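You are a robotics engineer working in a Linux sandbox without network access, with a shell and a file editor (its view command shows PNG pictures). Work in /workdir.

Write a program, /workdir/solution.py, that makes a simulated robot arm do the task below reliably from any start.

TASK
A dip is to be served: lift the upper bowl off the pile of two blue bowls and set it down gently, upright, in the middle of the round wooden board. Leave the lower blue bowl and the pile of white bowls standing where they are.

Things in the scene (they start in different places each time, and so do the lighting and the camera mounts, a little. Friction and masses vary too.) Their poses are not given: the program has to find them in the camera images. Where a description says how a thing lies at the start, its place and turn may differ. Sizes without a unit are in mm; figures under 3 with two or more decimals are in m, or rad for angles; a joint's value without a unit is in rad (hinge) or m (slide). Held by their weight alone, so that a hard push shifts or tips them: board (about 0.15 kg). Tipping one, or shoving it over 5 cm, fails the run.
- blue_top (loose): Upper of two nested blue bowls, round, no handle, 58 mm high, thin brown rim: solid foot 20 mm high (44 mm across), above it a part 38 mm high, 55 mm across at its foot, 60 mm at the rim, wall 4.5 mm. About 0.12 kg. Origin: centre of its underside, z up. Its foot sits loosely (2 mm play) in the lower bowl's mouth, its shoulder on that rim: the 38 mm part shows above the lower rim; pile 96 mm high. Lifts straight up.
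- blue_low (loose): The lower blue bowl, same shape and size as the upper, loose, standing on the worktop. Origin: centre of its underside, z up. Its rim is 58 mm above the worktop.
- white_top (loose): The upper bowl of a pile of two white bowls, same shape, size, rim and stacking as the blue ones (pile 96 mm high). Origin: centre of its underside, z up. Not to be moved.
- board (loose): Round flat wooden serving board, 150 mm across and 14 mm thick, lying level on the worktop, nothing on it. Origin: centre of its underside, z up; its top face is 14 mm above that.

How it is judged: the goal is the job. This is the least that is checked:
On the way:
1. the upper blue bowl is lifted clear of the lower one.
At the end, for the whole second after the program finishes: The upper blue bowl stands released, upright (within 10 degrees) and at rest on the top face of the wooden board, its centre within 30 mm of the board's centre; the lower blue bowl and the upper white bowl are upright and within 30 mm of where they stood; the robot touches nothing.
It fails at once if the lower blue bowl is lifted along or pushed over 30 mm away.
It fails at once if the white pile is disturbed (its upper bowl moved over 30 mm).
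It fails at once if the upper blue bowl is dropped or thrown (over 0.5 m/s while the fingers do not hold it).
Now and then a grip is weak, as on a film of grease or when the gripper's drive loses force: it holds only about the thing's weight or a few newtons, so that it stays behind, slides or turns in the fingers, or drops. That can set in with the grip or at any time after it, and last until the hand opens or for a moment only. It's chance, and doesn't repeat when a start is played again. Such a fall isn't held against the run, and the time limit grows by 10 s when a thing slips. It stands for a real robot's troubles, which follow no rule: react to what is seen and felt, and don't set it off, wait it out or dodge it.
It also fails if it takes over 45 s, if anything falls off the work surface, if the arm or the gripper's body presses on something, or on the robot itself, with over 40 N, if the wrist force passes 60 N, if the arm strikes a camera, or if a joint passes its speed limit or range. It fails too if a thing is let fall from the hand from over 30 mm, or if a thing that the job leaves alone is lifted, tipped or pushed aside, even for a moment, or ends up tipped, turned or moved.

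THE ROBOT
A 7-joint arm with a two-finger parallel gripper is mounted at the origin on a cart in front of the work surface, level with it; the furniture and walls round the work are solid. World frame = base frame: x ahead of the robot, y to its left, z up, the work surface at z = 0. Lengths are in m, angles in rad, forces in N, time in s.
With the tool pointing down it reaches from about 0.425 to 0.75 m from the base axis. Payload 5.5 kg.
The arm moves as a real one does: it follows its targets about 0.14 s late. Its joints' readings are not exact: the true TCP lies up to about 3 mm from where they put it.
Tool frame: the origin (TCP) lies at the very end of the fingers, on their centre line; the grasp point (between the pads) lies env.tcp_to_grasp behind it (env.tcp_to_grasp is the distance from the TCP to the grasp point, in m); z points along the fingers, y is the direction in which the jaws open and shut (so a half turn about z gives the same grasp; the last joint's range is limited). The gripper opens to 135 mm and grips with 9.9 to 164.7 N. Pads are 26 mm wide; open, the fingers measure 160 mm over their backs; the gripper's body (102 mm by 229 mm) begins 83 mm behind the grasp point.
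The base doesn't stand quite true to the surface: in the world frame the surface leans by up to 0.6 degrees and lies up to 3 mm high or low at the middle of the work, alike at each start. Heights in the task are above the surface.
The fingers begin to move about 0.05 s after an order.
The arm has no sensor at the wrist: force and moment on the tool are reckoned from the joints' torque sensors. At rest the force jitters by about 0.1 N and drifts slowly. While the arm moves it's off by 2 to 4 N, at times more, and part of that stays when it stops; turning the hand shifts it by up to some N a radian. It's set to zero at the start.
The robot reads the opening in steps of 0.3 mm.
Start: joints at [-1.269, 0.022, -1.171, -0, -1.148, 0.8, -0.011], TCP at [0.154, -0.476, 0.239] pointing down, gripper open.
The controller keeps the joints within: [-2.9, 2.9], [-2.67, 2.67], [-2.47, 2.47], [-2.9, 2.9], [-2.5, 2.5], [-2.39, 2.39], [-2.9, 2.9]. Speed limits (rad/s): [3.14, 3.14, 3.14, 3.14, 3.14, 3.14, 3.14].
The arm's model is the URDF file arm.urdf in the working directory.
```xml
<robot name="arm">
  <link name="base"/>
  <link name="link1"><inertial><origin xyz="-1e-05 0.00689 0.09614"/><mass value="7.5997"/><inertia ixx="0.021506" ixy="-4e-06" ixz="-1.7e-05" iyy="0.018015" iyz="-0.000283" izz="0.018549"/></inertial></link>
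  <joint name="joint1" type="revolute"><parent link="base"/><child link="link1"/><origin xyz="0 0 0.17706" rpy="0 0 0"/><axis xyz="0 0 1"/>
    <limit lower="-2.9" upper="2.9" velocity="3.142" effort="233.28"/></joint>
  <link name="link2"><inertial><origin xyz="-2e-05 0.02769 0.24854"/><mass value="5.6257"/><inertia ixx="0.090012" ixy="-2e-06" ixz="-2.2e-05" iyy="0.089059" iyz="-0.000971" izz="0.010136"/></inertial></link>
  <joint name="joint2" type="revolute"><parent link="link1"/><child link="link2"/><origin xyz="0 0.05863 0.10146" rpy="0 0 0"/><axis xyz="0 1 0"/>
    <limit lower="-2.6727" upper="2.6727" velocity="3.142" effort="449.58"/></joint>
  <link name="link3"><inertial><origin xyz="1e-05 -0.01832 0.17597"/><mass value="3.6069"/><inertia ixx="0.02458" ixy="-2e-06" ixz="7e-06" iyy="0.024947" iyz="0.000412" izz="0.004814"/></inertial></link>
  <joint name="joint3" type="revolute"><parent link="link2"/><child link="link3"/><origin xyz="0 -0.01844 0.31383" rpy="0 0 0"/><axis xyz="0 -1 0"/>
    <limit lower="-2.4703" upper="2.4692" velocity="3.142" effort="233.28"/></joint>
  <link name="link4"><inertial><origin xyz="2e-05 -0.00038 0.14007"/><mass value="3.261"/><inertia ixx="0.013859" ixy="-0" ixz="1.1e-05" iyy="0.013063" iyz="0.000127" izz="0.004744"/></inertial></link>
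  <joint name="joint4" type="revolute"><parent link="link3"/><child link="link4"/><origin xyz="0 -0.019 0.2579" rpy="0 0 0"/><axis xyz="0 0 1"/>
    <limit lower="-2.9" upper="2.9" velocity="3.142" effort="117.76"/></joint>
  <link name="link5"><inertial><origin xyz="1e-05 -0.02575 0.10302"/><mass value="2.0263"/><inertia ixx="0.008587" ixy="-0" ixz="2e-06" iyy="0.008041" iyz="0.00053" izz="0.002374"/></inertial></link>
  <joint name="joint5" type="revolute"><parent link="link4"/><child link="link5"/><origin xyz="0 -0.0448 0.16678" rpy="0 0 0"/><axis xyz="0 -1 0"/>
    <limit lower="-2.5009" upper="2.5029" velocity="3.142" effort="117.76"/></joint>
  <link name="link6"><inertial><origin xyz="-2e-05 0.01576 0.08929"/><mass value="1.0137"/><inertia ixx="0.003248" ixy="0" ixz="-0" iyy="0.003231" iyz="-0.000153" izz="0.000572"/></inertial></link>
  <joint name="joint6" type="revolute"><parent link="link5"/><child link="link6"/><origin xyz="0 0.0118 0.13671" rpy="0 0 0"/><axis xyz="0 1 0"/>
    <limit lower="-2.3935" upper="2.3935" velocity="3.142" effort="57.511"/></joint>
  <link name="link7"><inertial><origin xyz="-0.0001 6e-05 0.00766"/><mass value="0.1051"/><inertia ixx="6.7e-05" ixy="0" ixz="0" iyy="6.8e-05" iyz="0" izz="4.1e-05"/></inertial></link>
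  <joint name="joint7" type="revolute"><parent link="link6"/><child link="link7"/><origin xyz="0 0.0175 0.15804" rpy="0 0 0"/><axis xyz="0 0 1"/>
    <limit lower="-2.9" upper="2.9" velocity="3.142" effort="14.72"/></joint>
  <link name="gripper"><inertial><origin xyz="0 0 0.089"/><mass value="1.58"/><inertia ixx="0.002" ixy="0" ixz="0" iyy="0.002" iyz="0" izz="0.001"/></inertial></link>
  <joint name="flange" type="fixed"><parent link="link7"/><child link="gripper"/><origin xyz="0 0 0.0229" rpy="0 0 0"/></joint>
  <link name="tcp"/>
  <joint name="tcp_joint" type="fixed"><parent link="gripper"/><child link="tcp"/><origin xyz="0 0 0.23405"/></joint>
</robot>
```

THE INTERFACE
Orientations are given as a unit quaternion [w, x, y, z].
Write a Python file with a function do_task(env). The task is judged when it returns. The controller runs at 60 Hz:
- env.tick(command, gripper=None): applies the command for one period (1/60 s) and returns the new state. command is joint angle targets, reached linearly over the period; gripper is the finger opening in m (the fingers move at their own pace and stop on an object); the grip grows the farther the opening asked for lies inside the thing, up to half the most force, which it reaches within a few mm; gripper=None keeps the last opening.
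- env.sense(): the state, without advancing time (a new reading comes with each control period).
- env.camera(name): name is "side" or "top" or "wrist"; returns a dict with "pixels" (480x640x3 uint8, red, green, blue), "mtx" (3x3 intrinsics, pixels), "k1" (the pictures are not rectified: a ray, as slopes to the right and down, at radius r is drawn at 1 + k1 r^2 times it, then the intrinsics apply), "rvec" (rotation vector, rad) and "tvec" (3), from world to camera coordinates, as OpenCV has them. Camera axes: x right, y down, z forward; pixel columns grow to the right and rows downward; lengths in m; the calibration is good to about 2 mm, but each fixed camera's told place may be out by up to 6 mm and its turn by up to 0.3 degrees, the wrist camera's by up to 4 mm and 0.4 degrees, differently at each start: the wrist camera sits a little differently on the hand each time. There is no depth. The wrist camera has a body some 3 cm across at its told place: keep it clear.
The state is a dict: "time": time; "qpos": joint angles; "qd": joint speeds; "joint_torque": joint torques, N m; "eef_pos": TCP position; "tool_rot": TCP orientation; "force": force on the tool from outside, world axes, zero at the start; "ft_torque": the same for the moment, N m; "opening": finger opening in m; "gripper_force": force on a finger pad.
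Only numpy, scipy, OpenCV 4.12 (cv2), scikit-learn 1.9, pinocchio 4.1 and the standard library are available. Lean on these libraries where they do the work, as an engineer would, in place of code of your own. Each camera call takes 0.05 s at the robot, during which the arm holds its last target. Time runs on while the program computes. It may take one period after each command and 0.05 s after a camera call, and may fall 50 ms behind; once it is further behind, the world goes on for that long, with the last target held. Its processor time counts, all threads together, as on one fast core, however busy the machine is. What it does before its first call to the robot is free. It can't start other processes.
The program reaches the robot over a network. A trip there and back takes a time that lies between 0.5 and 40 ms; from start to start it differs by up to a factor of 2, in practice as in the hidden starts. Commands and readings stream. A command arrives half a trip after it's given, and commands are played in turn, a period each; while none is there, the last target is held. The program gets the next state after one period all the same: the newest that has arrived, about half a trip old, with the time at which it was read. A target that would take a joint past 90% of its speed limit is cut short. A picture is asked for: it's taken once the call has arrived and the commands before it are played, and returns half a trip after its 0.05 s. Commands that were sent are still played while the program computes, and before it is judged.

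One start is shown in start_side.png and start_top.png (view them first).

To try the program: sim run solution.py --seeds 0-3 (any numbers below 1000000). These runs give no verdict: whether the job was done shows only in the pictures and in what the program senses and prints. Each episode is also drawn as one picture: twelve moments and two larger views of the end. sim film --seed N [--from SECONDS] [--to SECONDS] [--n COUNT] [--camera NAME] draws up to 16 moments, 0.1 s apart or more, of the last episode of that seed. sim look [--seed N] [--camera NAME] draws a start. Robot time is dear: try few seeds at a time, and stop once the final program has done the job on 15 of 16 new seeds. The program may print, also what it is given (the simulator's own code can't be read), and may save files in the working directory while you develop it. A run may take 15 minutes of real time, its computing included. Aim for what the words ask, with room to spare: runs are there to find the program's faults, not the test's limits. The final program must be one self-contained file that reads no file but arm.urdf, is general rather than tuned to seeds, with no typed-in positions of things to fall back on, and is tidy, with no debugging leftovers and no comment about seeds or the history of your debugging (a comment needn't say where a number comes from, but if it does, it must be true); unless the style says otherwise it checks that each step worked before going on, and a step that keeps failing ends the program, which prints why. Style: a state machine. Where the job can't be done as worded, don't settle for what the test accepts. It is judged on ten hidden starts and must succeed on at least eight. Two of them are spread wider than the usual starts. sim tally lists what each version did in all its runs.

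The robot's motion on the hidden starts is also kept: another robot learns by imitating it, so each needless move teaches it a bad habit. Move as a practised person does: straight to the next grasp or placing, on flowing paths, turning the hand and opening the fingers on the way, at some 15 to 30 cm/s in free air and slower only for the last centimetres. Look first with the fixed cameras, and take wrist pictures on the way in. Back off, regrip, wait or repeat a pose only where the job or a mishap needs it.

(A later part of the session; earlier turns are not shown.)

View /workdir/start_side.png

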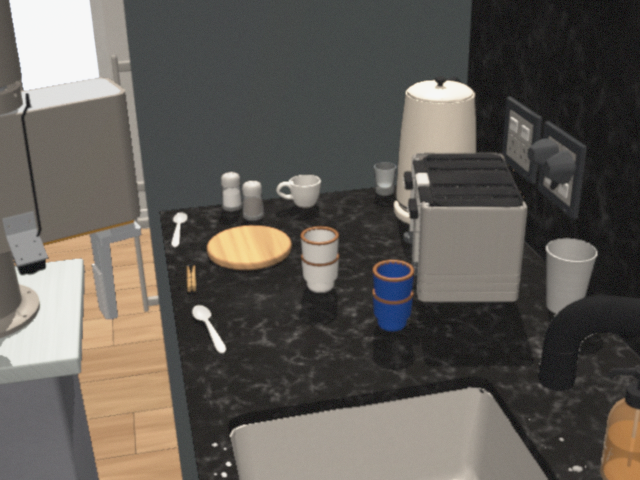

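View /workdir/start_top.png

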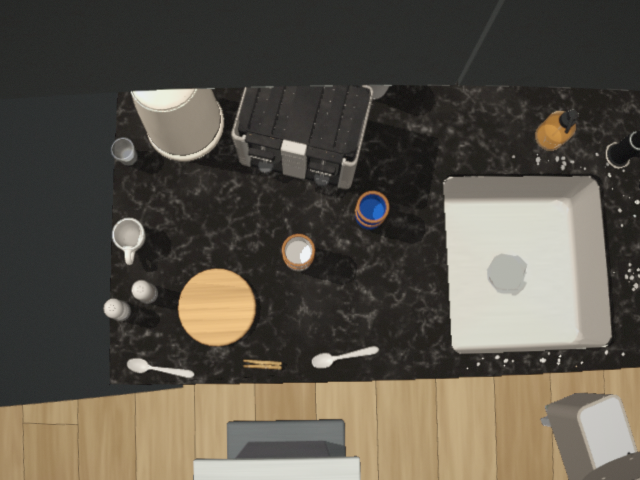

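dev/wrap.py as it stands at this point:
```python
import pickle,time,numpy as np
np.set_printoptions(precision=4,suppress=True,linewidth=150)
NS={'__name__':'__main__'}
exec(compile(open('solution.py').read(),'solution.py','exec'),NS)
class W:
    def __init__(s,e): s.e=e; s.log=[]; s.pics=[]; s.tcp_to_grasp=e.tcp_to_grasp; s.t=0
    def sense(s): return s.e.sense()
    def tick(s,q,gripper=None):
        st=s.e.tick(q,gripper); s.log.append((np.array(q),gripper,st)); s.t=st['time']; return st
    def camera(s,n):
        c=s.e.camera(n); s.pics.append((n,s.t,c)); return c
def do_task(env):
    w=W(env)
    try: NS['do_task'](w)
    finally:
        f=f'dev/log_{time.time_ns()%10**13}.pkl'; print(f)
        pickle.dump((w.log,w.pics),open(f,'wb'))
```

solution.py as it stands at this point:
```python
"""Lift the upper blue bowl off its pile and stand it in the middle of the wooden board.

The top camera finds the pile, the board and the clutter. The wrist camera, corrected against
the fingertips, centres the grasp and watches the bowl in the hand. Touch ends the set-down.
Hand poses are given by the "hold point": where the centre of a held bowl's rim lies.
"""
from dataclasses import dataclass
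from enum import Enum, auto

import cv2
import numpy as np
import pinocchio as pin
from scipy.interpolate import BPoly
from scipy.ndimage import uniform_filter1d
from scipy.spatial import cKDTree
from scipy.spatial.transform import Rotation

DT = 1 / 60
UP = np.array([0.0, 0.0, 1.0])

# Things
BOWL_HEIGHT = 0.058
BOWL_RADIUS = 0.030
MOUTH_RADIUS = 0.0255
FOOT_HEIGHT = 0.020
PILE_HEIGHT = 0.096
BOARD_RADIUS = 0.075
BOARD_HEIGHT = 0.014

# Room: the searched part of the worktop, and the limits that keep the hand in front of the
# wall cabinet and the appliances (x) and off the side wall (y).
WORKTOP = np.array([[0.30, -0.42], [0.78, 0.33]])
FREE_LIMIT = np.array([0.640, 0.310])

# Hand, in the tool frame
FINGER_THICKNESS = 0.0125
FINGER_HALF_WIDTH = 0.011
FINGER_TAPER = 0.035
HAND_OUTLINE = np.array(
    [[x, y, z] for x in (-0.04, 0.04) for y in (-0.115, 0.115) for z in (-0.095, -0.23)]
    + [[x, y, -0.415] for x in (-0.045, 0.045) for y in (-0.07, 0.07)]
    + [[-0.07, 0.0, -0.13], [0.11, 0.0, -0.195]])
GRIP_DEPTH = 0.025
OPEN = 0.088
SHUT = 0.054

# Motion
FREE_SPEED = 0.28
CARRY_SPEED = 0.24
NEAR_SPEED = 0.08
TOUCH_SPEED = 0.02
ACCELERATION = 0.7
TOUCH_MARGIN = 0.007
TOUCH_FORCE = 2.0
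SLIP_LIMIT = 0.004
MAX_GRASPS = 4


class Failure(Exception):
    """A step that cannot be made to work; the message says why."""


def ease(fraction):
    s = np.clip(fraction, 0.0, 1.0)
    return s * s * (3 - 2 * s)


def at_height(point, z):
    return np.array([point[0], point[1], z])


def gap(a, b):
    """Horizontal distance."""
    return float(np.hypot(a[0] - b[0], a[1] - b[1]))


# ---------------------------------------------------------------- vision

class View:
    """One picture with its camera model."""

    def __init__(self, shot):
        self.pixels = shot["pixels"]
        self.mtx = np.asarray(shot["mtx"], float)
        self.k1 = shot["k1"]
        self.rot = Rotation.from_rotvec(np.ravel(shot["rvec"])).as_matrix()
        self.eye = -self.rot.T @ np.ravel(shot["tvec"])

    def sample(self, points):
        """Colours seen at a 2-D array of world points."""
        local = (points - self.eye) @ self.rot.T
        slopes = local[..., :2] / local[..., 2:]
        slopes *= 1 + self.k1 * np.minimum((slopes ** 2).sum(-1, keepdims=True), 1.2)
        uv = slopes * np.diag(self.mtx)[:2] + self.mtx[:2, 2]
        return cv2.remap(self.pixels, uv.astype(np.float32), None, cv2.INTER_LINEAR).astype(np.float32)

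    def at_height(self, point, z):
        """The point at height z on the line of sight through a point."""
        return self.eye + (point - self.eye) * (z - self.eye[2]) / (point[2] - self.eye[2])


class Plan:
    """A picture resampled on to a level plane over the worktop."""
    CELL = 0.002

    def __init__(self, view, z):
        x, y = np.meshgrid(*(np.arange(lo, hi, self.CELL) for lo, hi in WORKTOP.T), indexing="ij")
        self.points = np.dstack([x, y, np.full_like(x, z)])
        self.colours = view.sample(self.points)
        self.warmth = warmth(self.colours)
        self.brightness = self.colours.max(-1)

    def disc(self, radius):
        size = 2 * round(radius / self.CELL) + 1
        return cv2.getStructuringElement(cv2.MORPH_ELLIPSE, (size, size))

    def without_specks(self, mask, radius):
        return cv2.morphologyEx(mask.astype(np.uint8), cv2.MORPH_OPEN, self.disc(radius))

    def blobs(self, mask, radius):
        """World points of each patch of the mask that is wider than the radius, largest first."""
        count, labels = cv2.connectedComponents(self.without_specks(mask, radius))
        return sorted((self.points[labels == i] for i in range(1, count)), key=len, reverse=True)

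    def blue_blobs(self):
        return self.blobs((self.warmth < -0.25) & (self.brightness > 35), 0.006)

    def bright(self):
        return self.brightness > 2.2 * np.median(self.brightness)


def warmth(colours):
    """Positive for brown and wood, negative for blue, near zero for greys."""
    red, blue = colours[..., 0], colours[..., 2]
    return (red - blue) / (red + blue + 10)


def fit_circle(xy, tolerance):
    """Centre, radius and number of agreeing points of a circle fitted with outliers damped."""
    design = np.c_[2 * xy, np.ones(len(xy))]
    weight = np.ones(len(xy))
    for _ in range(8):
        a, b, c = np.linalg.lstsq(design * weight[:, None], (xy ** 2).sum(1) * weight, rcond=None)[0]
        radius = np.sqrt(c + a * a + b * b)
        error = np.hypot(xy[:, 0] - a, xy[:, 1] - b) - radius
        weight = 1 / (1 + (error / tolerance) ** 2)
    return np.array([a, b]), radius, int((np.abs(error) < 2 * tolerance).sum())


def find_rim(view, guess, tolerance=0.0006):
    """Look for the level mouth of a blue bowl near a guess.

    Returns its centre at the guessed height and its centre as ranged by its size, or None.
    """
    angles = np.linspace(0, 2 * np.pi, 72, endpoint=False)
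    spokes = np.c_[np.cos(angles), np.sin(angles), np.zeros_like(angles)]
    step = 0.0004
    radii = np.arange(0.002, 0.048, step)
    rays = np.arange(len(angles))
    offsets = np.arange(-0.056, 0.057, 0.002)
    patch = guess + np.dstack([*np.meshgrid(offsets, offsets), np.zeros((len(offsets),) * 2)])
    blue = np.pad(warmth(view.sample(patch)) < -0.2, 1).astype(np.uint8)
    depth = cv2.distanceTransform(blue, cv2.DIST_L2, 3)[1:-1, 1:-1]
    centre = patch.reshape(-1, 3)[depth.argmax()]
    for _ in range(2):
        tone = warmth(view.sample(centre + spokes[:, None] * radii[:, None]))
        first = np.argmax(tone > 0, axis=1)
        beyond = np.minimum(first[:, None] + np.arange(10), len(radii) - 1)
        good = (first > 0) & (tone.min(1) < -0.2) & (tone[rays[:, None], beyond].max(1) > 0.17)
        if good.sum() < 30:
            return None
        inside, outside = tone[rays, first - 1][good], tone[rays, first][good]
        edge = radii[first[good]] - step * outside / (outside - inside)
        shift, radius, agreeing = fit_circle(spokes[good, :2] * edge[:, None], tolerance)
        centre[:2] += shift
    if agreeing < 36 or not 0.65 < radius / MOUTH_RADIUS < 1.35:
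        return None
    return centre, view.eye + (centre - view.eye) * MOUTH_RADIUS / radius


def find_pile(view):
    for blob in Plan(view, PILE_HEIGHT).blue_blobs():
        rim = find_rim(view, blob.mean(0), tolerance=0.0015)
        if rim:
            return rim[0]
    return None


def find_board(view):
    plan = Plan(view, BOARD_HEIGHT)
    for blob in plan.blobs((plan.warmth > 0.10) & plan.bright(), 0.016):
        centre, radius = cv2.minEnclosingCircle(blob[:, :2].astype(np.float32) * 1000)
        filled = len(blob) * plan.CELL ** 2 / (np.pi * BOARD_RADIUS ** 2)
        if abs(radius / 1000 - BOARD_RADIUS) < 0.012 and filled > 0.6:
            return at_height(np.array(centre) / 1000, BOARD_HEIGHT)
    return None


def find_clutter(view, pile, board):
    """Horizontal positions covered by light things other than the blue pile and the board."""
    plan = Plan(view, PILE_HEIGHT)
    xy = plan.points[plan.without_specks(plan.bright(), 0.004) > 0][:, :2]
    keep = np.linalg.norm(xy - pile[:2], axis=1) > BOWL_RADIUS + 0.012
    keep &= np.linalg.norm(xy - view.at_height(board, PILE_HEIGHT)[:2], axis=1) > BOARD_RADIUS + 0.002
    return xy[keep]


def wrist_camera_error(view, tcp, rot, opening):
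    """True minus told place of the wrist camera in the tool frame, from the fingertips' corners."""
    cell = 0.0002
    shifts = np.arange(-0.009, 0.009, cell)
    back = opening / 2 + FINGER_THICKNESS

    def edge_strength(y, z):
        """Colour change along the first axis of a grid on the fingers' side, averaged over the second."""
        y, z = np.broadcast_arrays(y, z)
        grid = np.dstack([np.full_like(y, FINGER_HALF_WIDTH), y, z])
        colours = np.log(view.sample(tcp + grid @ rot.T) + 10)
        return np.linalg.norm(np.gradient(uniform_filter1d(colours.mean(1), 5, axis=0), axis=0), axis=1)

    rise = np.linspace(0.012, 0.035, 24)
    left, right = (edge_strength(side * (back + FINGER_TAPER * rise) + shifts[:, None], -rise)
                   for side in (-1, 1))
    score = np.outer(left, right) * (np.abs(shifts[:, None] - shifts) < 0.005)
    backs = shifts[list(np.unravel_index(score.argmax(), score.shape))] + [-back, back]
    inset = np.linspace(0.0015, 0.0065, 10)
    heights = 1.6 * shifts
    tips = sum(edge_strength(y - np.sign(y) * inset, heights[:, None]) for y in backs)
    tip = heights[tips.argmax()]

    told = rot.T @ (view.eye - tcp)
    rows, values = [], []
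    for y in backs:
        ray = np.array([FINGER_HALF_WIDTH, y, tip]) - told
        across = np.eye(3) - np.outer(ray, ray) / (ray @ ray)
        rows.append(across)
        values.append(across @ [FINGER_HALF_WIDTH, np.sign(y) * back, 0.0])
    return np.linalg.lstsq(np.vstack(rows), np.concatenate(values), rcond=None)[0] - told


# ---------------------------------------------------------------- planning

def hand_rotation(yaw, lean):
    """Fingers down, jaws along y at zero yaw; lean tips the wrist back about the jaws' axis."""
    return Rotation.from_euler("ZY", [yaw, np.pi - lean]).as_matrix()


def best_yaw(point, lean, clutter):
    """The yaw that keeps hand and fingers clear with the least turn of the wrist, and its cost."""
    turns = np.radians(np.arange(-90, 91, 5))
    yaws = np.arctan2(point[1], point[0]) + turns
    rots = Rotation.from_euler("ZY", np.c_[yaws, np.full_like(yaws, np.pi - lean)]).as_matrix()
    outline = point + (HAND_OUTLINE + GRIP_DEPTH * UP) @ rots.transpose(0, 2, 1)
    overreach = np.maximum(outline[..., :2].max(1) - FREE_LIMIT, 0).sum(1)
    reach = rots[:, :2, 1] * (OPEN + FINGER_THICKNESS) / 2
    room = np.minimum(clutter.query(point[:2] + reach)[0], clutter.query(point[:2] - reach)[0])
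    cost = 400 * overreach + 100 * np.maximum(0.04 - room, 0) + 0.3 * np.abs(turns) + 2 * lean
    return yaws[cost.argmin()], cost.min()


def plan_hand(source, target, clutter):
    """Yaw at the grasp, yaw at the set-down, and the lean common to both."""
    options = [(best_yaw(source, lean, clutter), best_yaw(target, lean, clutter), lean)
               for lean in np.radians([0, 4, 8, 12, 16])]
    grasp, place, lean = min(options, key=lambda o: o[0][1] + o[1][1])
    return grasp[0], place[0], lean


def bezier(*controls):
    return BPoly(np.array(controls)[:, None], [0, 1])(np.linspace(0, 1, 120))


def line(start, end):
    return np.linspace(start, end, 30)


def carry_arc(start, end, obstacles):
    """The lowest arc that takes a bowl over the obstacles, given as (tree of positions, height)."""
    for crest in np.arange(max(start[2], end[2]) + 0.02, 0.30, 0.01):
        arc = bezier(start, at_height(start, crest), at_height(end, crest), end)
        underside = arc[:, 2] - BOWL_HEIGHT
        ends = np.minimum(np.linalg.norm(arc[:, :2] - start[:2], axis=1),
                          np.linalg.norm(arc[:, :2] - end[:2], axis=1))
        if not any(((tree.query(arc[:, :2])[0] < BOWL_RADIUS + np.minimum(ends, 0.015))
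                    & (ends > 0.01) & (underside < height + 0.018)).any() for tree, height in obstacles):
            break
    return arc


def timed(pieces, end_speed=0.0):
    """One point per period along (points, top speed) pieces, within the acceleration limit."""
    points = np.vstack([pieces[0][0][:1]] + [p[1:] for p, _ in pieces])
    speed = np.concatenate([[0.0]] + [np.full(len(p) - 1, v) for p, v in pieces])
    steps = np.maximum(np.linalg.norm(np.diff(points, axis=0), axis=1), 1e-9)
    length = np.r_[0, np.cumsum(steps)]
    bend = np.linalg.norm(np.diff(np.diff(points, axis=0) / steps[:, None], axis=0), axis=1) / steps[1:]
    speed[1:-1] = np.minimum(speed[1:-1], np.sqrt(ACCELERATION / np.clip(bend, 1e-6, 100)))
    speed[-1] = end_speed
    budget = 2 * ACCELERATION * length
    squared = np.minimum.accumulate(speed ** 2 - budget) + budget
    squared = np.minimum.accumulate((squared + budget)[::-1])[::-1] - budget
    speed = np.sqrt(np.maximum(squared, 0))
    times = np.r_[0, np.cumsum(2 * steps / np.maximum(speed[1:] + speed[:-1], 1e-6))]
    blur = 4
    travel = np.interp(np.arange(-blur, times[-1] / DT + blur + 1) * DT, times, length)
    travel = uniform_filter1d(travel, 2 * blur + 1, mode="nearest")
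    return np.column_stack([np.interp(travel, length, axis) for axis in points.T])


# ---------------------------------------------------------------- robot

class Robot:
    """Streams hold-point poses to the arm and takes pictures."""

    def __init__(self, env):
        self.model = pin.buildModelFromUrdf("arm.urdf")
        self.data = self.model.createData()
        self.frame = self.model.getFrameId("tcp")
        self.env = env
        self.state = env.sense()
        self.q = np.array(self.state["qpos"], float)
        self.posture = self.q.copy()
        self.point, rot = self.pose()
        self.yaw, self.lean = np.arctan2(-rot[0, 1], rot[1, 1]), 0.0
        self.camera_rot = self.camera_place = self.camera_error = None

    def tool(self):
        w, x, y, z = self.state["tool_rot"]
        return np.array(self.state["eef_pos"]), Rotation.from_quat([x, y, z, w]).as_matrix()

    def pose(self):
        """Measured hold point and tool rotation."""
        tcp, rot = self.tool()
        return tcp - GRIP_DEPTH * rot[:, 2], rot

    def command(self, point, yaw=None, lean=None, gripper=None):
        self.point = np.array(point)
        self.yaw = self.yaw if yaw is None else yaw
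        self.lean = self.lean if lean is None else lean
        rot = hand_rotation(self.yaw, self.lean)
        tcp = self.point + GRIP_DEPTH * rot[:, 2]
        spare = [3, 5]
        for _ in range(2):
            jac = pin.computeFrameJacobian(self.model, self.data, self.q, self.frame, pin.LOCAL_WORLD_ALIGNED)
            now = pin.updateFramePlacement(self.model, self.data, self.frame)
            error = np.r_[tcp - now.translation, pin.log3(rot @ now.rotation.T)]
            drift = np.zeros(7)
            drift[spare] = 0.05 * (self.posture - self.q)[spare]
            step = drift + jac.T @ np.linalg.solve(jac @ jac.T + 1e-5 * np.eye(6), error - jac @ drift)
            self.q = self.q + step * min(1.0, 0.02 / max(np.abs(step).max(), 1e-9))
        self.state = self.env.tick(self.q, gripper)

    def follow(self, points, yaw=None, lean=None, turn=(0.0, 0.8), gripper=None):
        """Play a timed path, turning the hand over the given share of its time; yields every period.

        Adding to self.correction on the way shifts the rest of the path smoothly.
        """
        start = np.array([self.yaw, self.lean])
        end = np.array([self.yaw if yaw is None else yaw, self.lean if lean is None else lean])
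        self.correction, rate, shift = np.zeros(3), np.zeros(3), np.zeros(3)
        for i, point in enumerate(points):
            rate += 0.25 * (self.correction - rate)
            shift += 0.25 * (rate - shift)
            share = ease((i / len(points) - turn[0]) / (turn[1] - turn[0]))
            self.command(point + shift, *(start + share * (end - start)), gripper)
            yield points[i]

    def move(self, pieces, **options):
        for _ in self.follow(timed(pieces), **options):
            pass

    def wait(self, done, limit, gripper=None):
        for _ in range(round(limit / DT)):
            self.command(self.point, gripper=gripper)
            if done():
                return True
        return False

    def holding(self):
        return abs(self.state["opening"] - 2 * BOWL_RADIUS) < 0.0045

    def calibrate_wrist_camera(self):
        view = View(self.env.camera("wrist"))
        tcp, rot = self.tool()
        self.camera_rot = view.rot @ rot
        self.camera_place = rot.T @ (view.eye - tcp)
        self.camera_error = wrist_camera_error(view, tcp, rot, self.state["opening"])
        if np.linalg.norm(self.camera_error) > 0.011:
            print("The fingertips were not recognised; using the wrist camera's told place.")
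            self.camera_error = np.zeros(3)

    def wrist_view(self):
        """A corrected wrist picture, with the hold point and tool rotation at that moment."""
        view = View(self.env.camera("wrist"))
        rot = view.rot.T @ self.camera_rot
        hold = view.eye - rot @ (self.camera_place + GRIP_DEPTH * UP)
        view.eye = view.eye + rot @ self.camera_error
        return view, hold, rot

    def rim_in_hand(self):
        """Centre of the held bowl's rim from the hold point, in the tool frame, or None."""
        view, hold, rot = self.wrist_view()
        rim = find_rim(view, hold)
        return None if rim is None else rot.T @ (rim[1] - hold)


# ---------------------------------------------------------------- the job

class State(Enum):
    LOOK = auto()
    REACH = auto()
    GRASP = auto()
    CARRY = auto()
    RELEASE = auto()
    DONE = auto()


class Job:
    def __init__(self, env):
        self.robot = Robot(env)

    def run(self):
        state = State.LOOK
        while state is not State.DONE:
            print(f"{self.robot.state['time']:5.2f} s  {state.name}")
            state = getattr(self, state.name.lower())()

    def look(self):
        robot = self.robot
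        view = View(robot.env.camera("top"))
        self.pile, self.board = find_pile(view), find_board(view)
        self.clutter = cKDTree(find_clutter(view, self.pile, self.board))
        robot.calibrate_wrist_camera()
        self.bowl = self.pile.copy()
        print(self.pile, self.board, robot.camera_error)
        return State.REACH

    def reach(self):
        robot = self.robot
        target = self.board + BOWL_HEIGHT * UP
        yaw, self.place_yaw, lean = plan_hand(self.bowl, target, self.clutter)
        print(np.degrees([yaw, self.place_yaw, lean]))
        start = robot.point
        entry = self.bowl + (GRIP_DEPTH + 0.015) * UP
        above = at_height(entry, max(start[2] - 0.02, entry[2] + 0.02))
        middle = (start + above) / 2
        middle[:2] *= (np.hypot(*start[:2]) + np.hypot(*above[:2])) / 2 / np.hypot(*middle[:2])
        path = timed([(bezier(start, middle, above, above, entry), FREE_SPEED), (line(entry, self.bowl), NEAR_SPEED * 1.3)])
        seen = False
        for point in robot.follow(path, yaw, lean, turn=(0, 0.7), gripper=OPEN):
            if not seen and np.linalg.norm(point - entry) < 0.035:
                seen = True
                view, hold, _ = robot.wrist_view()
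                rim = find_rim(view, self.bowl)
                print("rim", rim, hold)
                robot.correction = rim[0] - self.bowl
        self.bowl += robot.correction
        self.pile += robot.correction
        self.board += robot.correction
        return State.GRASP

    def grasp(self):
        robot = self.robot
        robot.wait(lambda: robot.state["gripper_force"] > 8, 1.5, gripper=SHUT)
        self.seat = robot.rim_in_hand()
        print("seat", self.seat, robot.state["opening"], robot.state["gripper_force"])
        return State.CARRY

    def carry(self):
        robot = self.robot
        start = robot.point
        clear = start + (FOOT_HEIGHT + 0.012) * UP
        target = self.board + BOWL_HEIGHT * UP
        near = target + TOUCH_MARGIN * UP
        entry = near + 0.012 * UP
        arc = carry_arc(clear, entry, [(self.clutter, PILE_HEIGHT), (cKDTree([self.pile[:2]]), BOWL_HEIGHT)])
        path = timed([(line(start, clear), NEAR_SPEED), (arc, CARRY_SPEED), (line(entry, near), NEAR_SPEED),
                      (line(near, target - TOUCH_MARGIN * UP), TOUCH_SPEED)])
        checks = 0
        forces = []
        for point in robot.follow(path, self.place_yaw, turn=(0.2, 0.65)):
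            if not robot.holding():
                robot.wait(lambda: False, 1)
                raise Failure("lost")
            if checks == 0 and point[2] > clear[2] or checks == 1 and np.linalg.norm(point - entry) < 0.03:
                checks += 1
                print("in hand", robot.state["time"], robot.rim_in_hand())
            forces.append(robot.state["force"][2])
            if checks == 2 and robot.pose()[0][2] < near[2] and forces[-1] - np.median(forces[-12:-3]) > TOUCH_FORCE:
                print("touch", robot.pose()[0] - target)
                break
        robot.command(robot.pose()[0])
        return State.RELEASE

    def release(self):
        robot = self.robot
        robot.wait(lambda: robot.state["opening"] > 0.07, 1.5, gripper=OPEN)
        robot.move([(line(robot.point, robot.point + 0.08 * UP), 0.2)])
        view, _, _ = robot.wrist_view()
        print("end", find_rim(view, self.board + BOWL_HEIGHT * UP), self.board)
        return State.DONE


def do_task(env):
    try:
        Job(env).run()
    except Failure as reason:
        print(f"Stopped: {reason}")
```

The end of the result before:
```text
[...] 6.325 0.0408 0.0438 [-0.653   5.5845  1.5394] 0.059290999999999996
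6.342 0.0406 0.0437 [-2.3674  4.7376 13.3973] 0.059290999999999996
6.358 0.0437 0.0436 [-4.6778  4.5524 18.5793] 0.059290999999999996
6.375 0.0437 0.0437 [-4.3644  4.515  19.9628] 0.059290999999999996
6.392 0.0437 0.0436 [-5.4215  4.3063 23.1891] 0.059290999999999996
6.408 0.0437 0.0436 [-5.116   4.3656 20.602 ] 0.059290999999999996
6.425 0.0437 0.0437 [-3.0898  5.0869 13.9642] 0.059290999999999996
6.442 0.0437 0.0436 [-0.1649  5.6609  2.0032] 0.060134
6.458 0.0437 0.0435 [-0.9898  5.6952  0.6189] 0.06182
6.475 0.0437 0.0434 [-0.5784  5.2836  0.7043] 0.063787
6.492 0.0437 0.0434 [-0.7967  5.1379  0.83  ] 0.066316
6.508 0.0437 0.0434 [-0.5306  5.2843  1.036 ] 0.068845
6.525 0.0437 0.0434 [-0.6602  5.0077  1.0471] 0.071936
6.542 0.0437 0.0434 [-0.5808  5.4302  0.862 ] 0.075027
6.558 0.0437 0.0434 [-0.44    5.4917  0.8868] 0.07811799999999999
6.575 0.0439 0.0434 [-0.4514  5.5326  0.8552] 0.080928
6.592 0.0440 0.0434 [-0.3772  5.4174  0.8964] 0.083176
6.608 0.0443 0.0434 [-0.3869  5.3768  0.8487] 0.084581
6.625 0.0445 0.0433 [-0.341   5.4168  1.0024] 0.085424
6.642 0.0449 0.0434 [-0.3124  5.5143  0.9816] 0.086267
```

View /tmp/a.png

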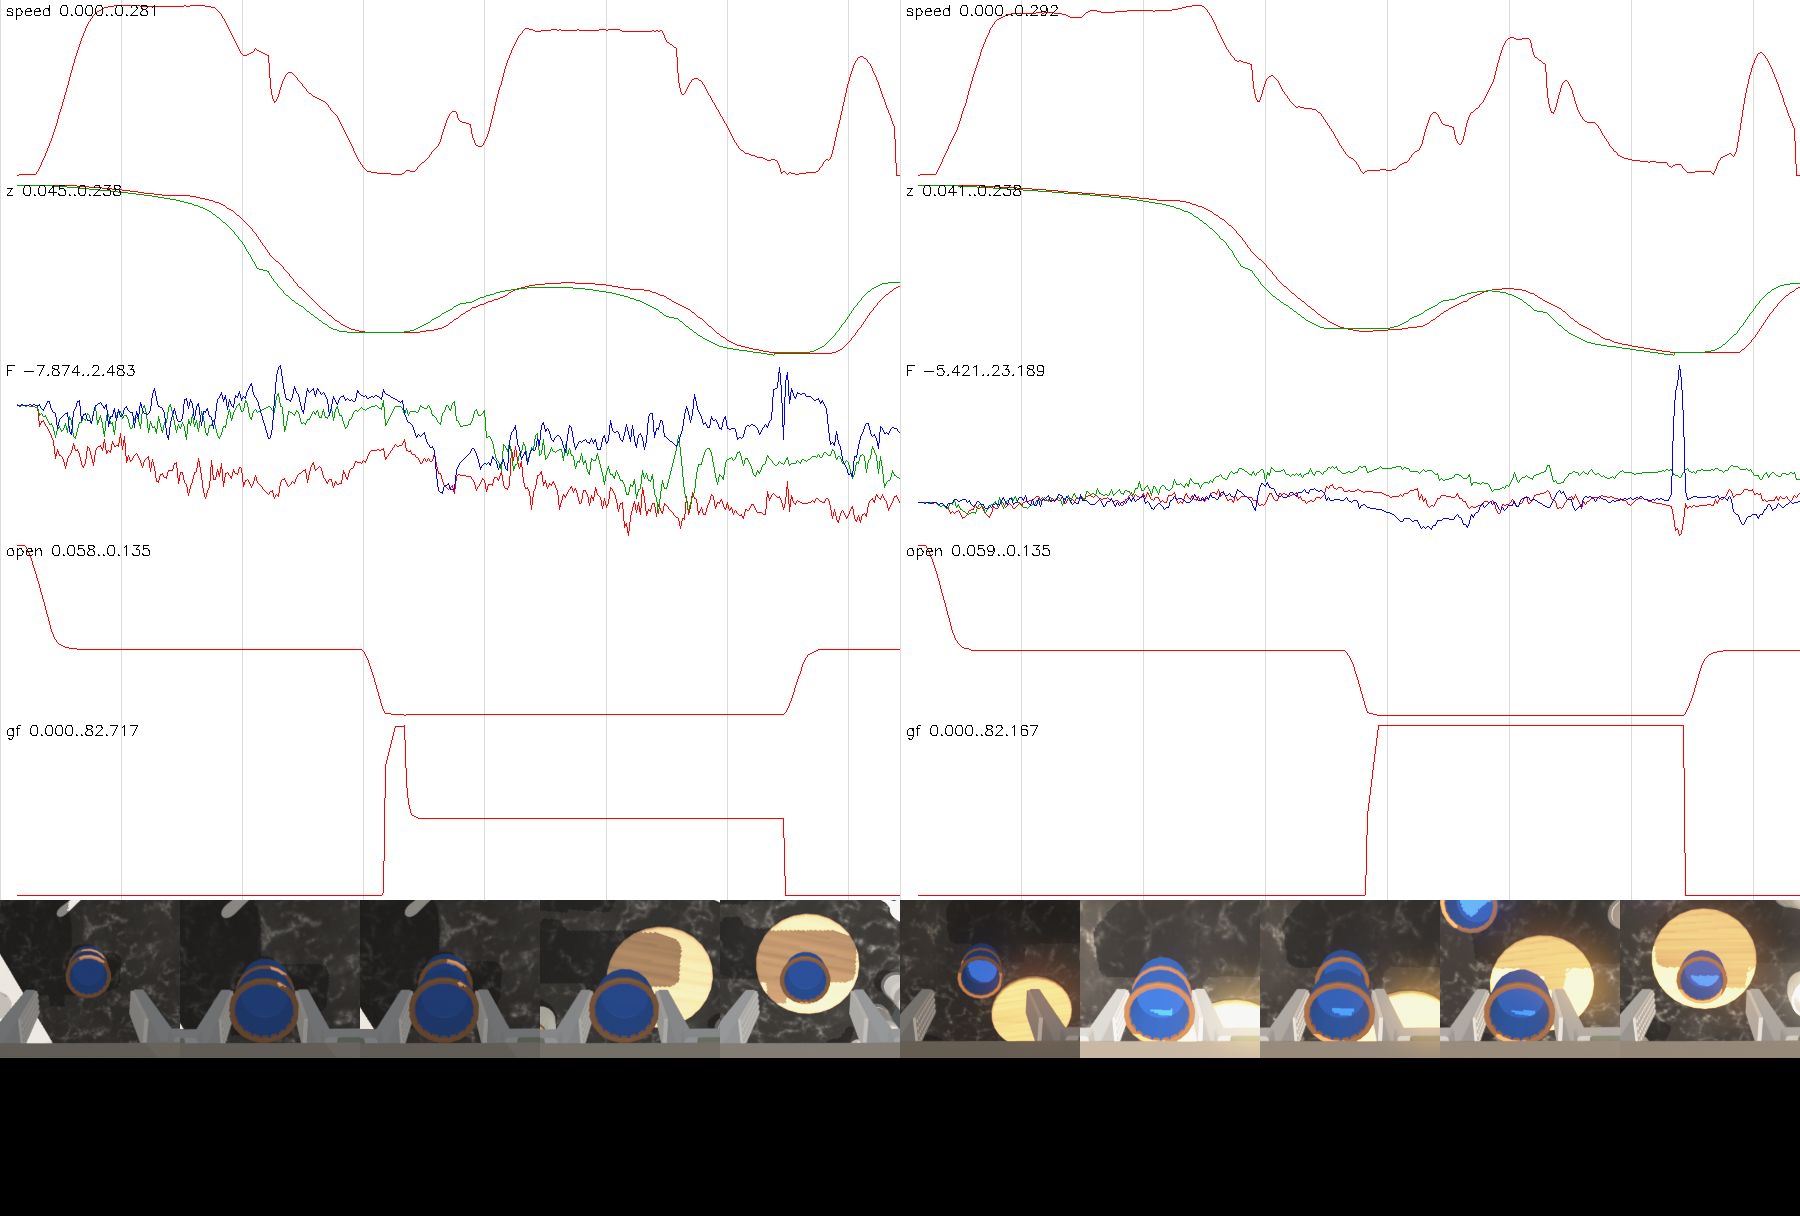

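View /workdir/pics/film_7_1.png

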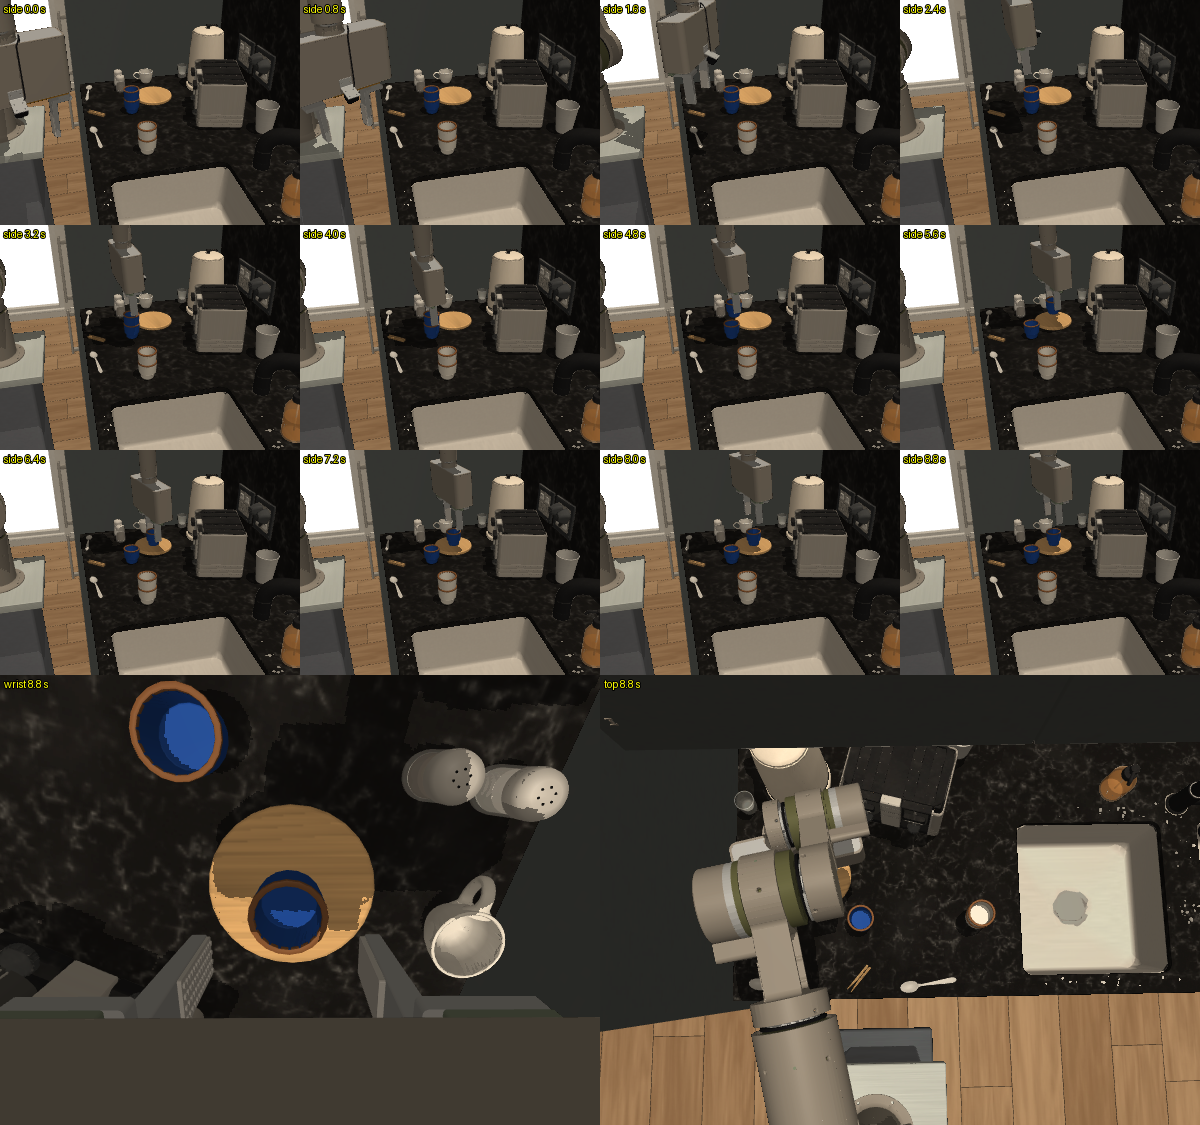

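```bash
cd /workdir; python - <<'E'
s=open('solution.py').read()
a=s.index('class State(Enum)')
s=s[:a]+'''class State(Enum):
    LOOK = auto()
    REACH = auto()
    GRASP = auto()
    LIFT = auto()
    CARRY = auto()
    SET_DOWN = auto()
    RELEASE = auto()
    PUT_BACK = auto()
    FIND = auto()
    DONE = auto()


class Job:
    """Each state is a method of the same name that returns the next state."""

    def __init__(self, env):
        self.robot = Robot(env)
        self.home = self.robot.point.copy(), self.robot.yaw
        self.attempts = 0

    def run(self):
        state = State.LOOK
        while state is not State.DONE:
            print(f"{self.robot.state['time']:5.2f} s  {state.name}")
            state = getattr(self, state.name.lower())()
        print("The bowl stands in the middle of the board.")

    def look(self):
        robot = self.robot
        for _ in range(3):
            view = View(robot.env.camera("top"))
            self.pile, self.board = find_pile(view), find_board(view)
            if self.pile is not None and self.board is not None:
                break
        else:
            raise Failure("the top camera does not show both the blue pile and the board")
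        self.clutter = cKDTree(find_clutter(view, self.pile, self.board))
        robot.calibrate_wrist_camera()
        self.bowl = self.pile.copy()
        self.registered = False
        print("DBG", self.pile, self.board, robot.camera_error)
        return State.REACH

    def reach(self):
        """Swing in over the bowl and straddle it, steering by a wrist picture taken on the way."""
        robot = self.robot
        self.attempts += 1
        if self.attempts > MAX_ATTEMPTS:
            raise Failure(f"the bowl is not on the board after {MAX_ATTEMPTS} attempts")
        clutter = self.clutter
        if gap(self.bowl, self.pile) > BOWL_RADIUS:
            clutter = cKDTree(np.vstack([clutter.data, circle(self.pile, BOWL_RADIUS)]))
        yaw, self.place_yaw, lean = plan_hand(self.bowl, self.board + BOWL_HEIGHT * UP, clutter)
        print("DBG", np.degrees([yaw, self.place_yaw, lean]))
        entry = self.bowl + (GRIP_DEPTH + 0.015) * UP
        path = timed([(swing(robot.point, entry), FREE_SPEED), (line(entry, self.bowl), NEAR_SPEED)])
        motion = robot.follow(path, yaw, lean, turn=(0.0, 0.65), gripper=OPEN)
        for point in motion:
            if np.linalg.norm(point - entry) < 0.035:
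                break
        view, hold, _ = robot.wrist_view()
        rim = find_rim(view, self.bowl)
        print("DBG rim", rim, hold)
        if rim is None:
            print("The wrist camera does not show the bowl where it was expected.")
            return State.FIND
        robot.correction = rim[0] - self.bowl
        self.bowl = rim[0]
        if not self.registered:
            self.register(robot.correction)
        push = ForceWatch(robot)
        for _ in motion:
            if push.rise() > BUMP_FORCE:
                print("The fingers met something on the way down.")
                return State.FIND
        return State.GRASP

    def register(self, error):
        """Take the top camera's error, as found at the pile, out of all that it located."""
        self.pile, self.board = self.pile + error, self.board + error
        self.clutter = cKDTree(self.clutter.data + error[:2])
        self.registered = True

    def grasp(self):
        robot = self.robot
        robot.wait(lambda: robot.state["gripper_force"] > 5 or robot.state["opening"] < SHUT + 0.002,
                   0.8, gripper=SHUT)
        self.seat = robot.rim_in_hand()
        robot.command(robot.point)
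        self.gripped_at = robot.pose()[0]
        print("DBG seat", self.seat, robot.state["opening"], robot.state["gripper_force"], self.gripped_at - robot.point)
        if self.seat is None or not robot.holding():
            print("The fingers did not close on the bowl.")
            return State.FIND
        return State.LIFT

    def slip(self):
        """How far the bowl has moved in the hand since the grasp, in world axes, or None."""
        rim = self.robot.rim_in_hand()
        print("DBG slip", None if rim is None else rim - self.seat)
        return None if rim is None else self.robot.tool()[1] @ (rim - self.seat)

    def lift(self):
        """Start the one flowing move to the board, and check the grip before it turns sideways."""
        robot = self.robot
        start = robot.point
        clear = start + (FOOT_HEIGHT + 0.012) * UP
        self.target = self.board + (BOWL_HEIGHT + self.gripped_at[2] - self.bowl[2]) * UP
        near = self.target + TOUCH_MARGIN * UP
        self.entry = near + 0.012 * UP
        arc = carry_arc(clear, self.entry, [(self.clutter, PILE_HEIGHT), (cKDTree([self.pile[:2]]), BOWL_HEIGHT)])
        path = timed([(line(start, clear), NEAR_SPEED), (arc, CARRY_SPEED), (line(self.entry, near), NEAR_SPEED),
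                      (line(near, self.target - TOUCH_MARGIN * UP), TOUCH_SPEED)])
        share = np.argmax(np.linalg.norm(path - self.entry, axis=1) < 0.02) / len(path)
        self.motion = robot.follow(path, self.place_yaw, turn=(0.3 * share, share))
        for point in self.motion:
            if point[2] > clear[2]:
                break
        slip = self.slip()
        if not robot.holding():
            print("The bowl stayed behind.")
            return State.FIND
        if slip is None or np.linalg.norm(slip) > SLIP_LIMIT:
            print("The bowl slides in the fingers.")
            return State.PUT_BACK
        return State.CARRY

    def put_back(self):
        """Lower a sliding bowl to where it stood and grip it afresh."""
        robot = self.robot
        near = self.bowl + TOUCH_MARGIN * UP
        above = at_height(self.bowl, max(robot.point[2] - 0.003, near[2] + 0.003))
        robot.touch(robot.follow(timed([(line(robot.point, above), NEAR_SPEED), (line(above, near), 0.6 * NEAR_SPEED),
                                        (line(near, self.bowl), TOUCH_SPEED)])))
        robot.open()
        self.attempts += 1
        if self.attempts > MAX_ATTEMPTS:
            raise Failure("the bowl keeps sliding out of the fingers")
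        rim = robot.rim_in_hand()
        if rim is None or np.linalg.norm(rim) > 0.008 or abs(rim[1]) > 0.0025:
            return State.FIND
        return State.GRASP

    def carry(self):
        robot = self.robot
        for point in self.motion:
            if not robot.holding():
                print("The bowl fell out of the fingers.")
                return State.FIND
            if np.linalg.norm(point - self.entry) < 0.03:
                break
        slip = self.slip()
        if slip is not None and np.linalg.norm(slip) > 0.002:
            print(f"The bowl has moved {1000 * np.linalg.norm(slip):.0f} mm in the fingers; allowing for it.")
            robot.correction = -slip
        return State.SET_DOWN

    def set_down(self):
        """Descend until the board is felt, or seen to push the bowl up in a weak grip."""
        robot = self.robot
        motion = self.motion
        for _ in range(3):
            if robot.touch(motion) or not robot.holding():
                print("DBG touch", robot.pose()[0] - self.target)
                return State.RELEASE
            slip = self.slip()
            if slip is not None and slip[2] + robot.pose()[0][2] > self.target[2] - TOUCH_MARGIN / 2:
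                return State.RELEASE
            motion = robot.follow(timed([(line(robot.point, robot.point - 0.004 * UP), TOUCH_SPEED)]))
        print("The board was not felt, but the bowl is at its level.")
        return State.RELEASE

    def release(self):
        robot = self.robot
        robot.open()
        robot.move([(line(robot.point, at_height(robot.point, CLEAR_HEIGHT)), CARRY_SPEED)])
        rim = find_rim(robot.wrist_view()[0], self.board + BOWL_HEIGHT * UP)
        print("DBG end", rim, self.board)
        if rim is not None and self.served(*rim):
            return State.DONE
        print("The bowl is not seen upright in the middle of the board.")
        return State.FIND

    def served(self, centre, ranged):
        return gap(centre, self.board) < 0.015 and abs(ranged[2] - BOARD_HEIGHT - BOWL_HEIGHT) < 0.02

    def find(self):
        """Rise with an open hand and look for the bowl: with the wrist camera, else from the top."""
        robot = self.robot
        robot.move([(line(robot.point, at_height(robot.point, LOOK_HEIGHT)), CARRY_SPEED)], gripper=OPEN)
        robot.wait(lambda: False, 0.3)
        self.bowl = self.standing_bowl(robot.wrist_view()[0], 0.0006)
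        if self.bowl is None:
            point, yaw = self.home
            robot.move([(swing(robot.point, point), FREE_SPEED)], yaw=yaw, lean=0.0)
            self.bowl = self.standing_bowl(View(robot.env.camera("top")), 0.0015)
        if self.bowl is None:
            raise Failure("the upper blue bowl is not seen standing anywhere")
        if self.served(self.bowl, self.bowl) and self.attempts:
            return State.DONE
        return State.REACH

    def standing_bowl(self, view, tolerance):
        """Centre of the upper bowl's rim, wherever it stands upright in the picture, or None."""
        for blob in Plan(view, BOWL_HEIGHT).blue_blobs():
            rim = find_rim(view, blob.mean(0), tolerance)
            print("DBG blob", len(blob), blob.mean(0), rim)
            if rim is None:
                continue
            centre, ranged = rim
            if gap(ranged, self.pile) < BOWL_RADIUS:
                if ranged[2] > (BOWL_HEIGHT + PILE_HEIGHT) / 2:
                    return view.at_height(centre, PILE_HEIGHT)
            else:
                on_board = gap(centre, self.board) < BOARD_RADIUS
                return view.at_height(centre, BOWL_HEIGHT + on_board * BOARD_HEIGHT)
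        return None


def do_task(env):
    try:
        Job(env).run()
    except Failure as reason:
        print(f"Stopped: {reason}.")
'''
s=s.replace('from dataclasses import dataclass\n','')
s=s.replace('SHUT = 0.054','SHUT = 0.050').replace('NEAR_SPEED = 0.08','NEAR_SPEED = 0.10').replace('TOUCH_SPEED = 0.02','TOUCH_SPEED = 0.012').replace('TOUCH_MARGIN = 0.007','TOUCH_MARGIN = 0.005')
s=s.replace('MAX_GRASPS = 4','BUMP_FORCE = 8.0\nCLEAR_HEIGHT = 0.16\nLOOK_HEIGHT = 0.24\nMAX_ATTEMPTS = 5')
s=s.replace('< 0.0045','< 0.0055')
s=s.replace('''def carry_arc(''','''def circle(centre, radius):
    angles = np.linspace(0, 2 * np.pi, 24, endpoint=False)
    return centre[:2] + radius * np.c_[np.cos(angles), np.sin(angles)]


def swing(start, end):
    """An arc round the robot's base that keeps its height and then comes down on the end."""
    above = at_height(end, max(start[2] - 0.02, end[2] + 0.02))
    middle = (start + above) / 2
    middle[:2] *= (np.hypot(*start[:2]) + np.hypot(*above[:2])) / 2 / np.hypot(*middle[:2])
    return bezier(start, middle, above, above, end)


def carry_arc(''')
s=s.replace('''class Robot:''','''class ForceWatch:
    """Rise of the upward force over its recent level, which takes out the reading's slow error."""

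    def __init__(self, robot):
        self.robot = robot
        self.history = []

    def rise(self):
        self.history.append(self.robot.state["force"][2])
        return self.history[-1] - np.median(self.history[-15:-3]) if len(self.history) > 8 else 0.0


class Robot:''')
s=s.replace('''    def holding(self):''','''    def touch(self, motion):
        """Follow a descent until a support is felt, and ease off there. True if one was felt."""
        push = ForceWatch(self)
        heights = []
        for _ in chain(motion, (self.command(self.point) for _ in range(10))):
            point = self.pose()[0]
            heights.append(point[2])
            slow = len(heights) > 6 and heights[-7] - heights[-1] < 3 * TOUCH_SPEED * 6 * DT
            if push.rise() > (TOUCH_FORCE if slow else BUMP_FORCE):
                self.command(at_height(self.point, point[2] + 0.0002))
                return True
        return False

    def open(self):
        if not self.wait(lambda: self.state["opening"] > 2 * BOWL_RADIUS + 0.008, 1.5, gripper=OPEN):
            raise Failure("the fingers do not open")

    def holding(self):''')
s=s.replace('from enum import Enum, auto\n','from enum import Enum, auto\nfrom itertools import chain\n')
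open('solution.py','w').write(s)
E
sim run dev/wrap.py --seeds 2-9
```

```text
seed 2: ran (9.62 s)
  peaks (forces smoothed over 0.04 s; joint_speed as a share of its limit): {'wrist_N': 27.36, 'joint_speed': 0.2}
  printed:
     0.00 s  LOOK
    DBG [0.5175 0.1005 0.096 ] [ 0.5203 -0.2094  0.014 ] [ 0.0024 -0.0012 -0.002 ]
     0.00 s  REACH
    DBG [ 10.989  -21.9258   0.    ]
    DBG rim (array([0.5156, 0.0987, 0.096 ]), array([0.5176, 0.0991, 0.0903])) [0.5143 0.0913 0.1981]
     3.93 s  GRASP
    DBG seat [-0.0006  0.0001  0.0035] 0.060414999999999996 82.14330978866201 [0.0009 0.0006 0.0002]
     4.28 s  LIFT
    DBG slip [-0.0001 -0.      0.0001]
     4.77 s  CARRY
    DBG slip [-0.0004 -0.      0.0004]
     6.38 s  SET_DOWN
    DBG touch [ 0.0012 -0.0003 -0.0001]
     7.21 s  RELEASE
    DBG end (array([ 0.5188, -0.2108,  0.072 ]), array([ 0.5203, -0.2115,  0.0672])) [ 0.5184 -0.2112  0.014 ]
    The bowl stands in the middle of the board.
    dev/log_8240383188604.pkl
seed 3: ran (8.42 s)
  peaks (forces smoothed over 0.04 s; joint_speed as a share of its limit): {'wrist_N': 20.0, 'joint_speed': 0.19}
  printed:
     0.00 s  LOOK
    DBG [ 0.5201 -0.0558  0.096 ] [0.4891 0.0796 0.014 ] [-0.001  -0.0009  0.0008]
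     0.00 s  REACH
    DBG [-6.1239  9.2394  0.    ]
    DBG rim (array([ 0.5234, -0.0538,  0.096 ]), array([ 0.5253, -0.0539,  0.0906])) [ 0.5154 -0.063   0.1989]
     3.45 s  GRASP
    DBG seat [-0.0015 -0.0002  0.0027] 0.058448 82.16943319719576 [ 0.0002 -0.     -0.0009]
     3.80 s  LIFT
    DBG slip [ 0.  0. -0.]
     4.28 s  CARRY
    DBG slip [-0.      0.      0.0001]
     5.04 s  SET_DOWN
    DBG touch [ 0.001   0.0001 -0.    ]
     6.03 s  RELEASE
    DBG end (array([0.4934, 0.0813, 0.072 ]), array([0.495 , 0.0814, 0.0676])) [0.4924 0.0816 0.014 ]
    The bowl stands in the middle of the board.
    dev/log_8230862547497.pkl
seed 4: ran (9.17 s)
  peaks (forces smoothed over 0.04 s; joint_speed as a share of its limit): {'wrist_N': 18.22, 'joint_speed': 0.2}
  printed:
     0.00 s  LOOK
    DBG [0.5191 0.072  0.096 ] [ 0.5496 -0.129   0.014 ] [-0.0016 -0.0012 -0.0032]
     0.00 s  REACH
    DBG [ 17.8939 -13.2068   0.    ]
    DBG rim (array([0.5286, 0.0701, 0.096 ]), array([0.5309, 0.0708, 0.0897])) [0.5156 0.0632 0.198 ]
     3.82 s  GRASP
    DBG seat [-0.0014 -0.0005  0.0018] 0.058166999999999996 82.11955213172587 [ 0.0003  0.0001 -0.0017]
     4.17 s  LIFT
    DBG slip [ 0. -0. -0.]
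     4.65 s  CARRY
    DBG slip [-0.0001  0.      0.0003]
     5.91 s  SET_DOWN
    DBG touch [ 0.0008 -0.0001 -0.0011]
     6.74 s  RELEASE
    DBG end (array([ 0.5592, -0.1312,  0.072 ]), array([ 0.5619, -0.1321,  0.0636])) [ 0.5591 -0.1308  0.014 ]
    The bowl stands in the middle of the board.
    dev/log_8236182766707.pkl
seed 5: ran (7.76 s)
  peaks (forces smoothed over 0.04 s; joint_speed as a share of its limit): {'wrist_N': 12.77, 'joint_speed': 0.19}
  printed:
     0.00 s  LOOK
    DBG [ 0.4371 -0.2421  0.096 ] [ 0.5393 -0.1365  0.014 ] [ 0.0014 -0.007  -0.0083]
     0.00 s  REACH
    DBG [-33.9785 -14.2083   0.    ]
    DBG rim (array([ 0.4355, -0.2494,  0.096 ]), array([ 0.4355, -0.2494,  0.0961])) [ 0.4315 -0.2462  0.2012]
     2.77 s  GRASP
    DBG seat [ 0.0004 -0.0054 -0.0022] 0.060134 82.10177947919988 [ 0.0004 -0.0001  0.0002]
     3.12 s  LIFT
    DBG slip [-0. -0.  0.]
     3.60 s  CARRY
    DBG slip [-0.0002 -0.      0.0003]
     4.38 s  SET_DOWN
    DBG touch [ 0.0027 -0.0007 -0.0004]
     5.37 s  RELEASE
    DBG end (array([ 0.5389, -0.1489,  0.072 ]), array([ 0.539 , -0.1489,  0.0718])) [ 0.5377 -0.1439  0.014 ]
    The bowl stands in the middle of the board.
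    dev/log_8230784773465.pkl
seed 6: ran (8.62 s, 0.05 s of it while the program computed)
  peaks (forces smoothed over 0.04 s; joint_speed as a share of its limit): {'wrist_N': 10.22, 'joint_speed': 0.17}
  printed:
     0.00 s  LOOK
    DBG [ 0.6016 -0.1394  0.096 ] [0.5012 0.0419 0.014 ] [-0.0006 -0.0022  0.0011]
     0.00 s  REACH
    DBG [-8.0469  4.7734 16.    ]
    DBG rim (array([ 0.6038, -0.1413,  0.096 ]), array([ 0.6071, -0.1417,  0.0904])) [ 0.5956 -0.1441  0.2009]
     3.50 s  GRASP
    DBG seat [-0.0038 -0.0006  0.0045] 0.058729 82.00591427078386 [ 0.0003 -0.0001 -0.0017]
     3.83 s  LIFT
    DBG slip [ 0.0019  0.0002 -0.0031]
     4.32 s  CARRY
    DBG slip [ 0.0017  0.0002 -0.0027]
    The bowl has moved 3 mm in the fingers; allowing for it.
     5.33 s  SET_DOWN
    DBG touch [ 0.0041 -0.      0.0002]
     6.22 s  RELEASE
    DBG end (array([0.507 , 0.0392, 0.072 ]), array([0.5095, 0.0393, 0.0678])) [0.5035 0.04   0.014 ]
    The bowl stands in the middle of the board.
    dev/log_8283020493594.pkl
seed 7: ran (9.15 s)
  peaks (forces smoothed over 0.04 s; joint_speed as a share of its limit): {'wrist_N': 25.09, 'joint_speed': 0.18}
  printed:
     0.00 s  LOOK
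    DBG [ 0.5732 -0.153   0.096 ] [0.516  0.1742 0.014 ] [-0.0003 -0.0001  0.0007]
     0.00 s  REACH
    DBG [-14.9422  18.6575   4.    ]
    DBG rim (array([ 0.5743, -0.1569,  0.096 ]), array([ 0.5768, -0.1576,  0.0895])) [ 0.5677 -0.1581  0.2027]
     3.36 s  GRASP
    DBG seat [-0.0015 -0.0005  0.0041] 0.058448 81.90176288753719 [ 0.0003 -0.0003 -0.0009]
     3.73 s  LIFT
    DBG slip [-0.      0.      0.0001]
     4.21 s  CARRY
    DBG slip [-0.  0. -0.]
     5.91 s  SET_DOWN
    DBG touch [ 0.0009 -0.      0.0003]
     6.72 s  RELEASE
    DBG end (array([0.5184, 0.17  , 0.072 ]), array([0.5205, 0.1706, 0.0669])) [0.5171 0.1703 0.014 ]
    The bowl stands in the middle of the board.
    dev/log_8273004322917.pkl
seed 8: ran (9.25 s)
  peaks (forces smoothed over 0.04 s; joint_speed as a share of its limit): {'wrist_N': 10.02, 'joint_speed': 0.2}
  printed:
     0.00 s  LOOK
    DBG [0.5336 0.1314 0.096 ] [ 0.4929 -0.0509  0.014 ] [ 0.0004  0.0008 -0.    ]
     0.00 s  REACH
    DBG [13.8366 -5.8954  0.    ]
    DBG rim (array([0.5376, 0.1337, 0.096 ]), array([0.5402, 0.1345, 0.0889])) [0.5303 0.1211 0.1997]
     4.03 s  GRASP
    DBG seat [-0.0011  0.0002  0.0024] 0.059572 82.17661523908646 [ 0.0006  0.0001 -0.0014]
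     4.38 s  LIFT
    DBG slip [-0.  0.  0.]
     4.86 s  CARRY
    DBG slip [-0.0001 -0.      0.0002]
     5.80 s  SET_DOWN
    DBG touch [ 0.0008 -0.     -0.0004]
     6.85 s  RELEASE
    DBG end (array([ 0.4969, -0.0479,  0.072 ]), array([ 0.4988, -0.0483,  0.0668])) [ 0.4969 -0.0486  0.014 ]
    The bowl stands in the middle of the board.
    dev/log_8288452040612.pkl
seed 9: ran (13.49 s)
  peaks (forces smoothed over 0.04 s; joint_speed as a share of its limit): {'wrist_N': 25.86, 'joint_speed': 0.21}
  printed:
     0.00 s  LOOK
    DBG [ 0.544  -0.1483  0.096 ] [0.481  0.1626 0.014 ] [-0.0011 -0.0026 -0.0002]
     0.00 s  REACH
    DBG [-30.2537  18.6776   0.    ]
    DBG rim (array([ 0.5399, -0.1532,  0.096 ]), array([ 0.5411, -0.154 ,  0.0915])) [ 0.5384 -0.1551  0.2022]
     3.29 s  GRASP
    DBG seat [-0.0015 -0.0001  0.004 ] 0.058729 82.11424131903627 [ 0.0008 -0.0002  0.0001]
     3.66 s  LIFT
    DBG slip [-0.0001  0.      0.0001]
     4.14 s  CARRY
    DBG slip [-0.0008 -0.0002  0.0014]
     5.80 s  SET_DOWN
    DBG touch [0.0009 0.0002 0.0009]
     6.56 s  RELEASE
    DBG end None [0.4769 0.1577 0.014 ]
    The bowl is not seen upright in the middle of the board.
     7.59 s  FIND
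    DBG blob 261 [ 0.5211 -0.114   0.058 ] None
    DBG blob 443 [0.483 0.163 0.058] (array([0.4831, 0.1626, 0.058 ]), array([0.4876, 0.1681, 0.0244]))
    The bowl stands in the middle of the board.
    dev/log_8306258085708.pkl
seed 2 drawn, picture: /workdir/pics/film_15_2.png
seed 3 drawn, picture: /workdir/pics/film_15_3.png
seed 4 drawn, picture: /workdir/pics/film_15_4.png
seed 5 drawn, picture: /workdir/pics/film_15_5.png
seed 6 drawn, picture: /workdir/pics/film_15_6.png
seed 7 drawn, picture: /workdir/pics/film_15_7.png
seed 8 drawn, picture: /workdir/pics/film_15_8.png
seed 9 drawn, picture: /workdir/pics/film_15_9.png
8 run
```

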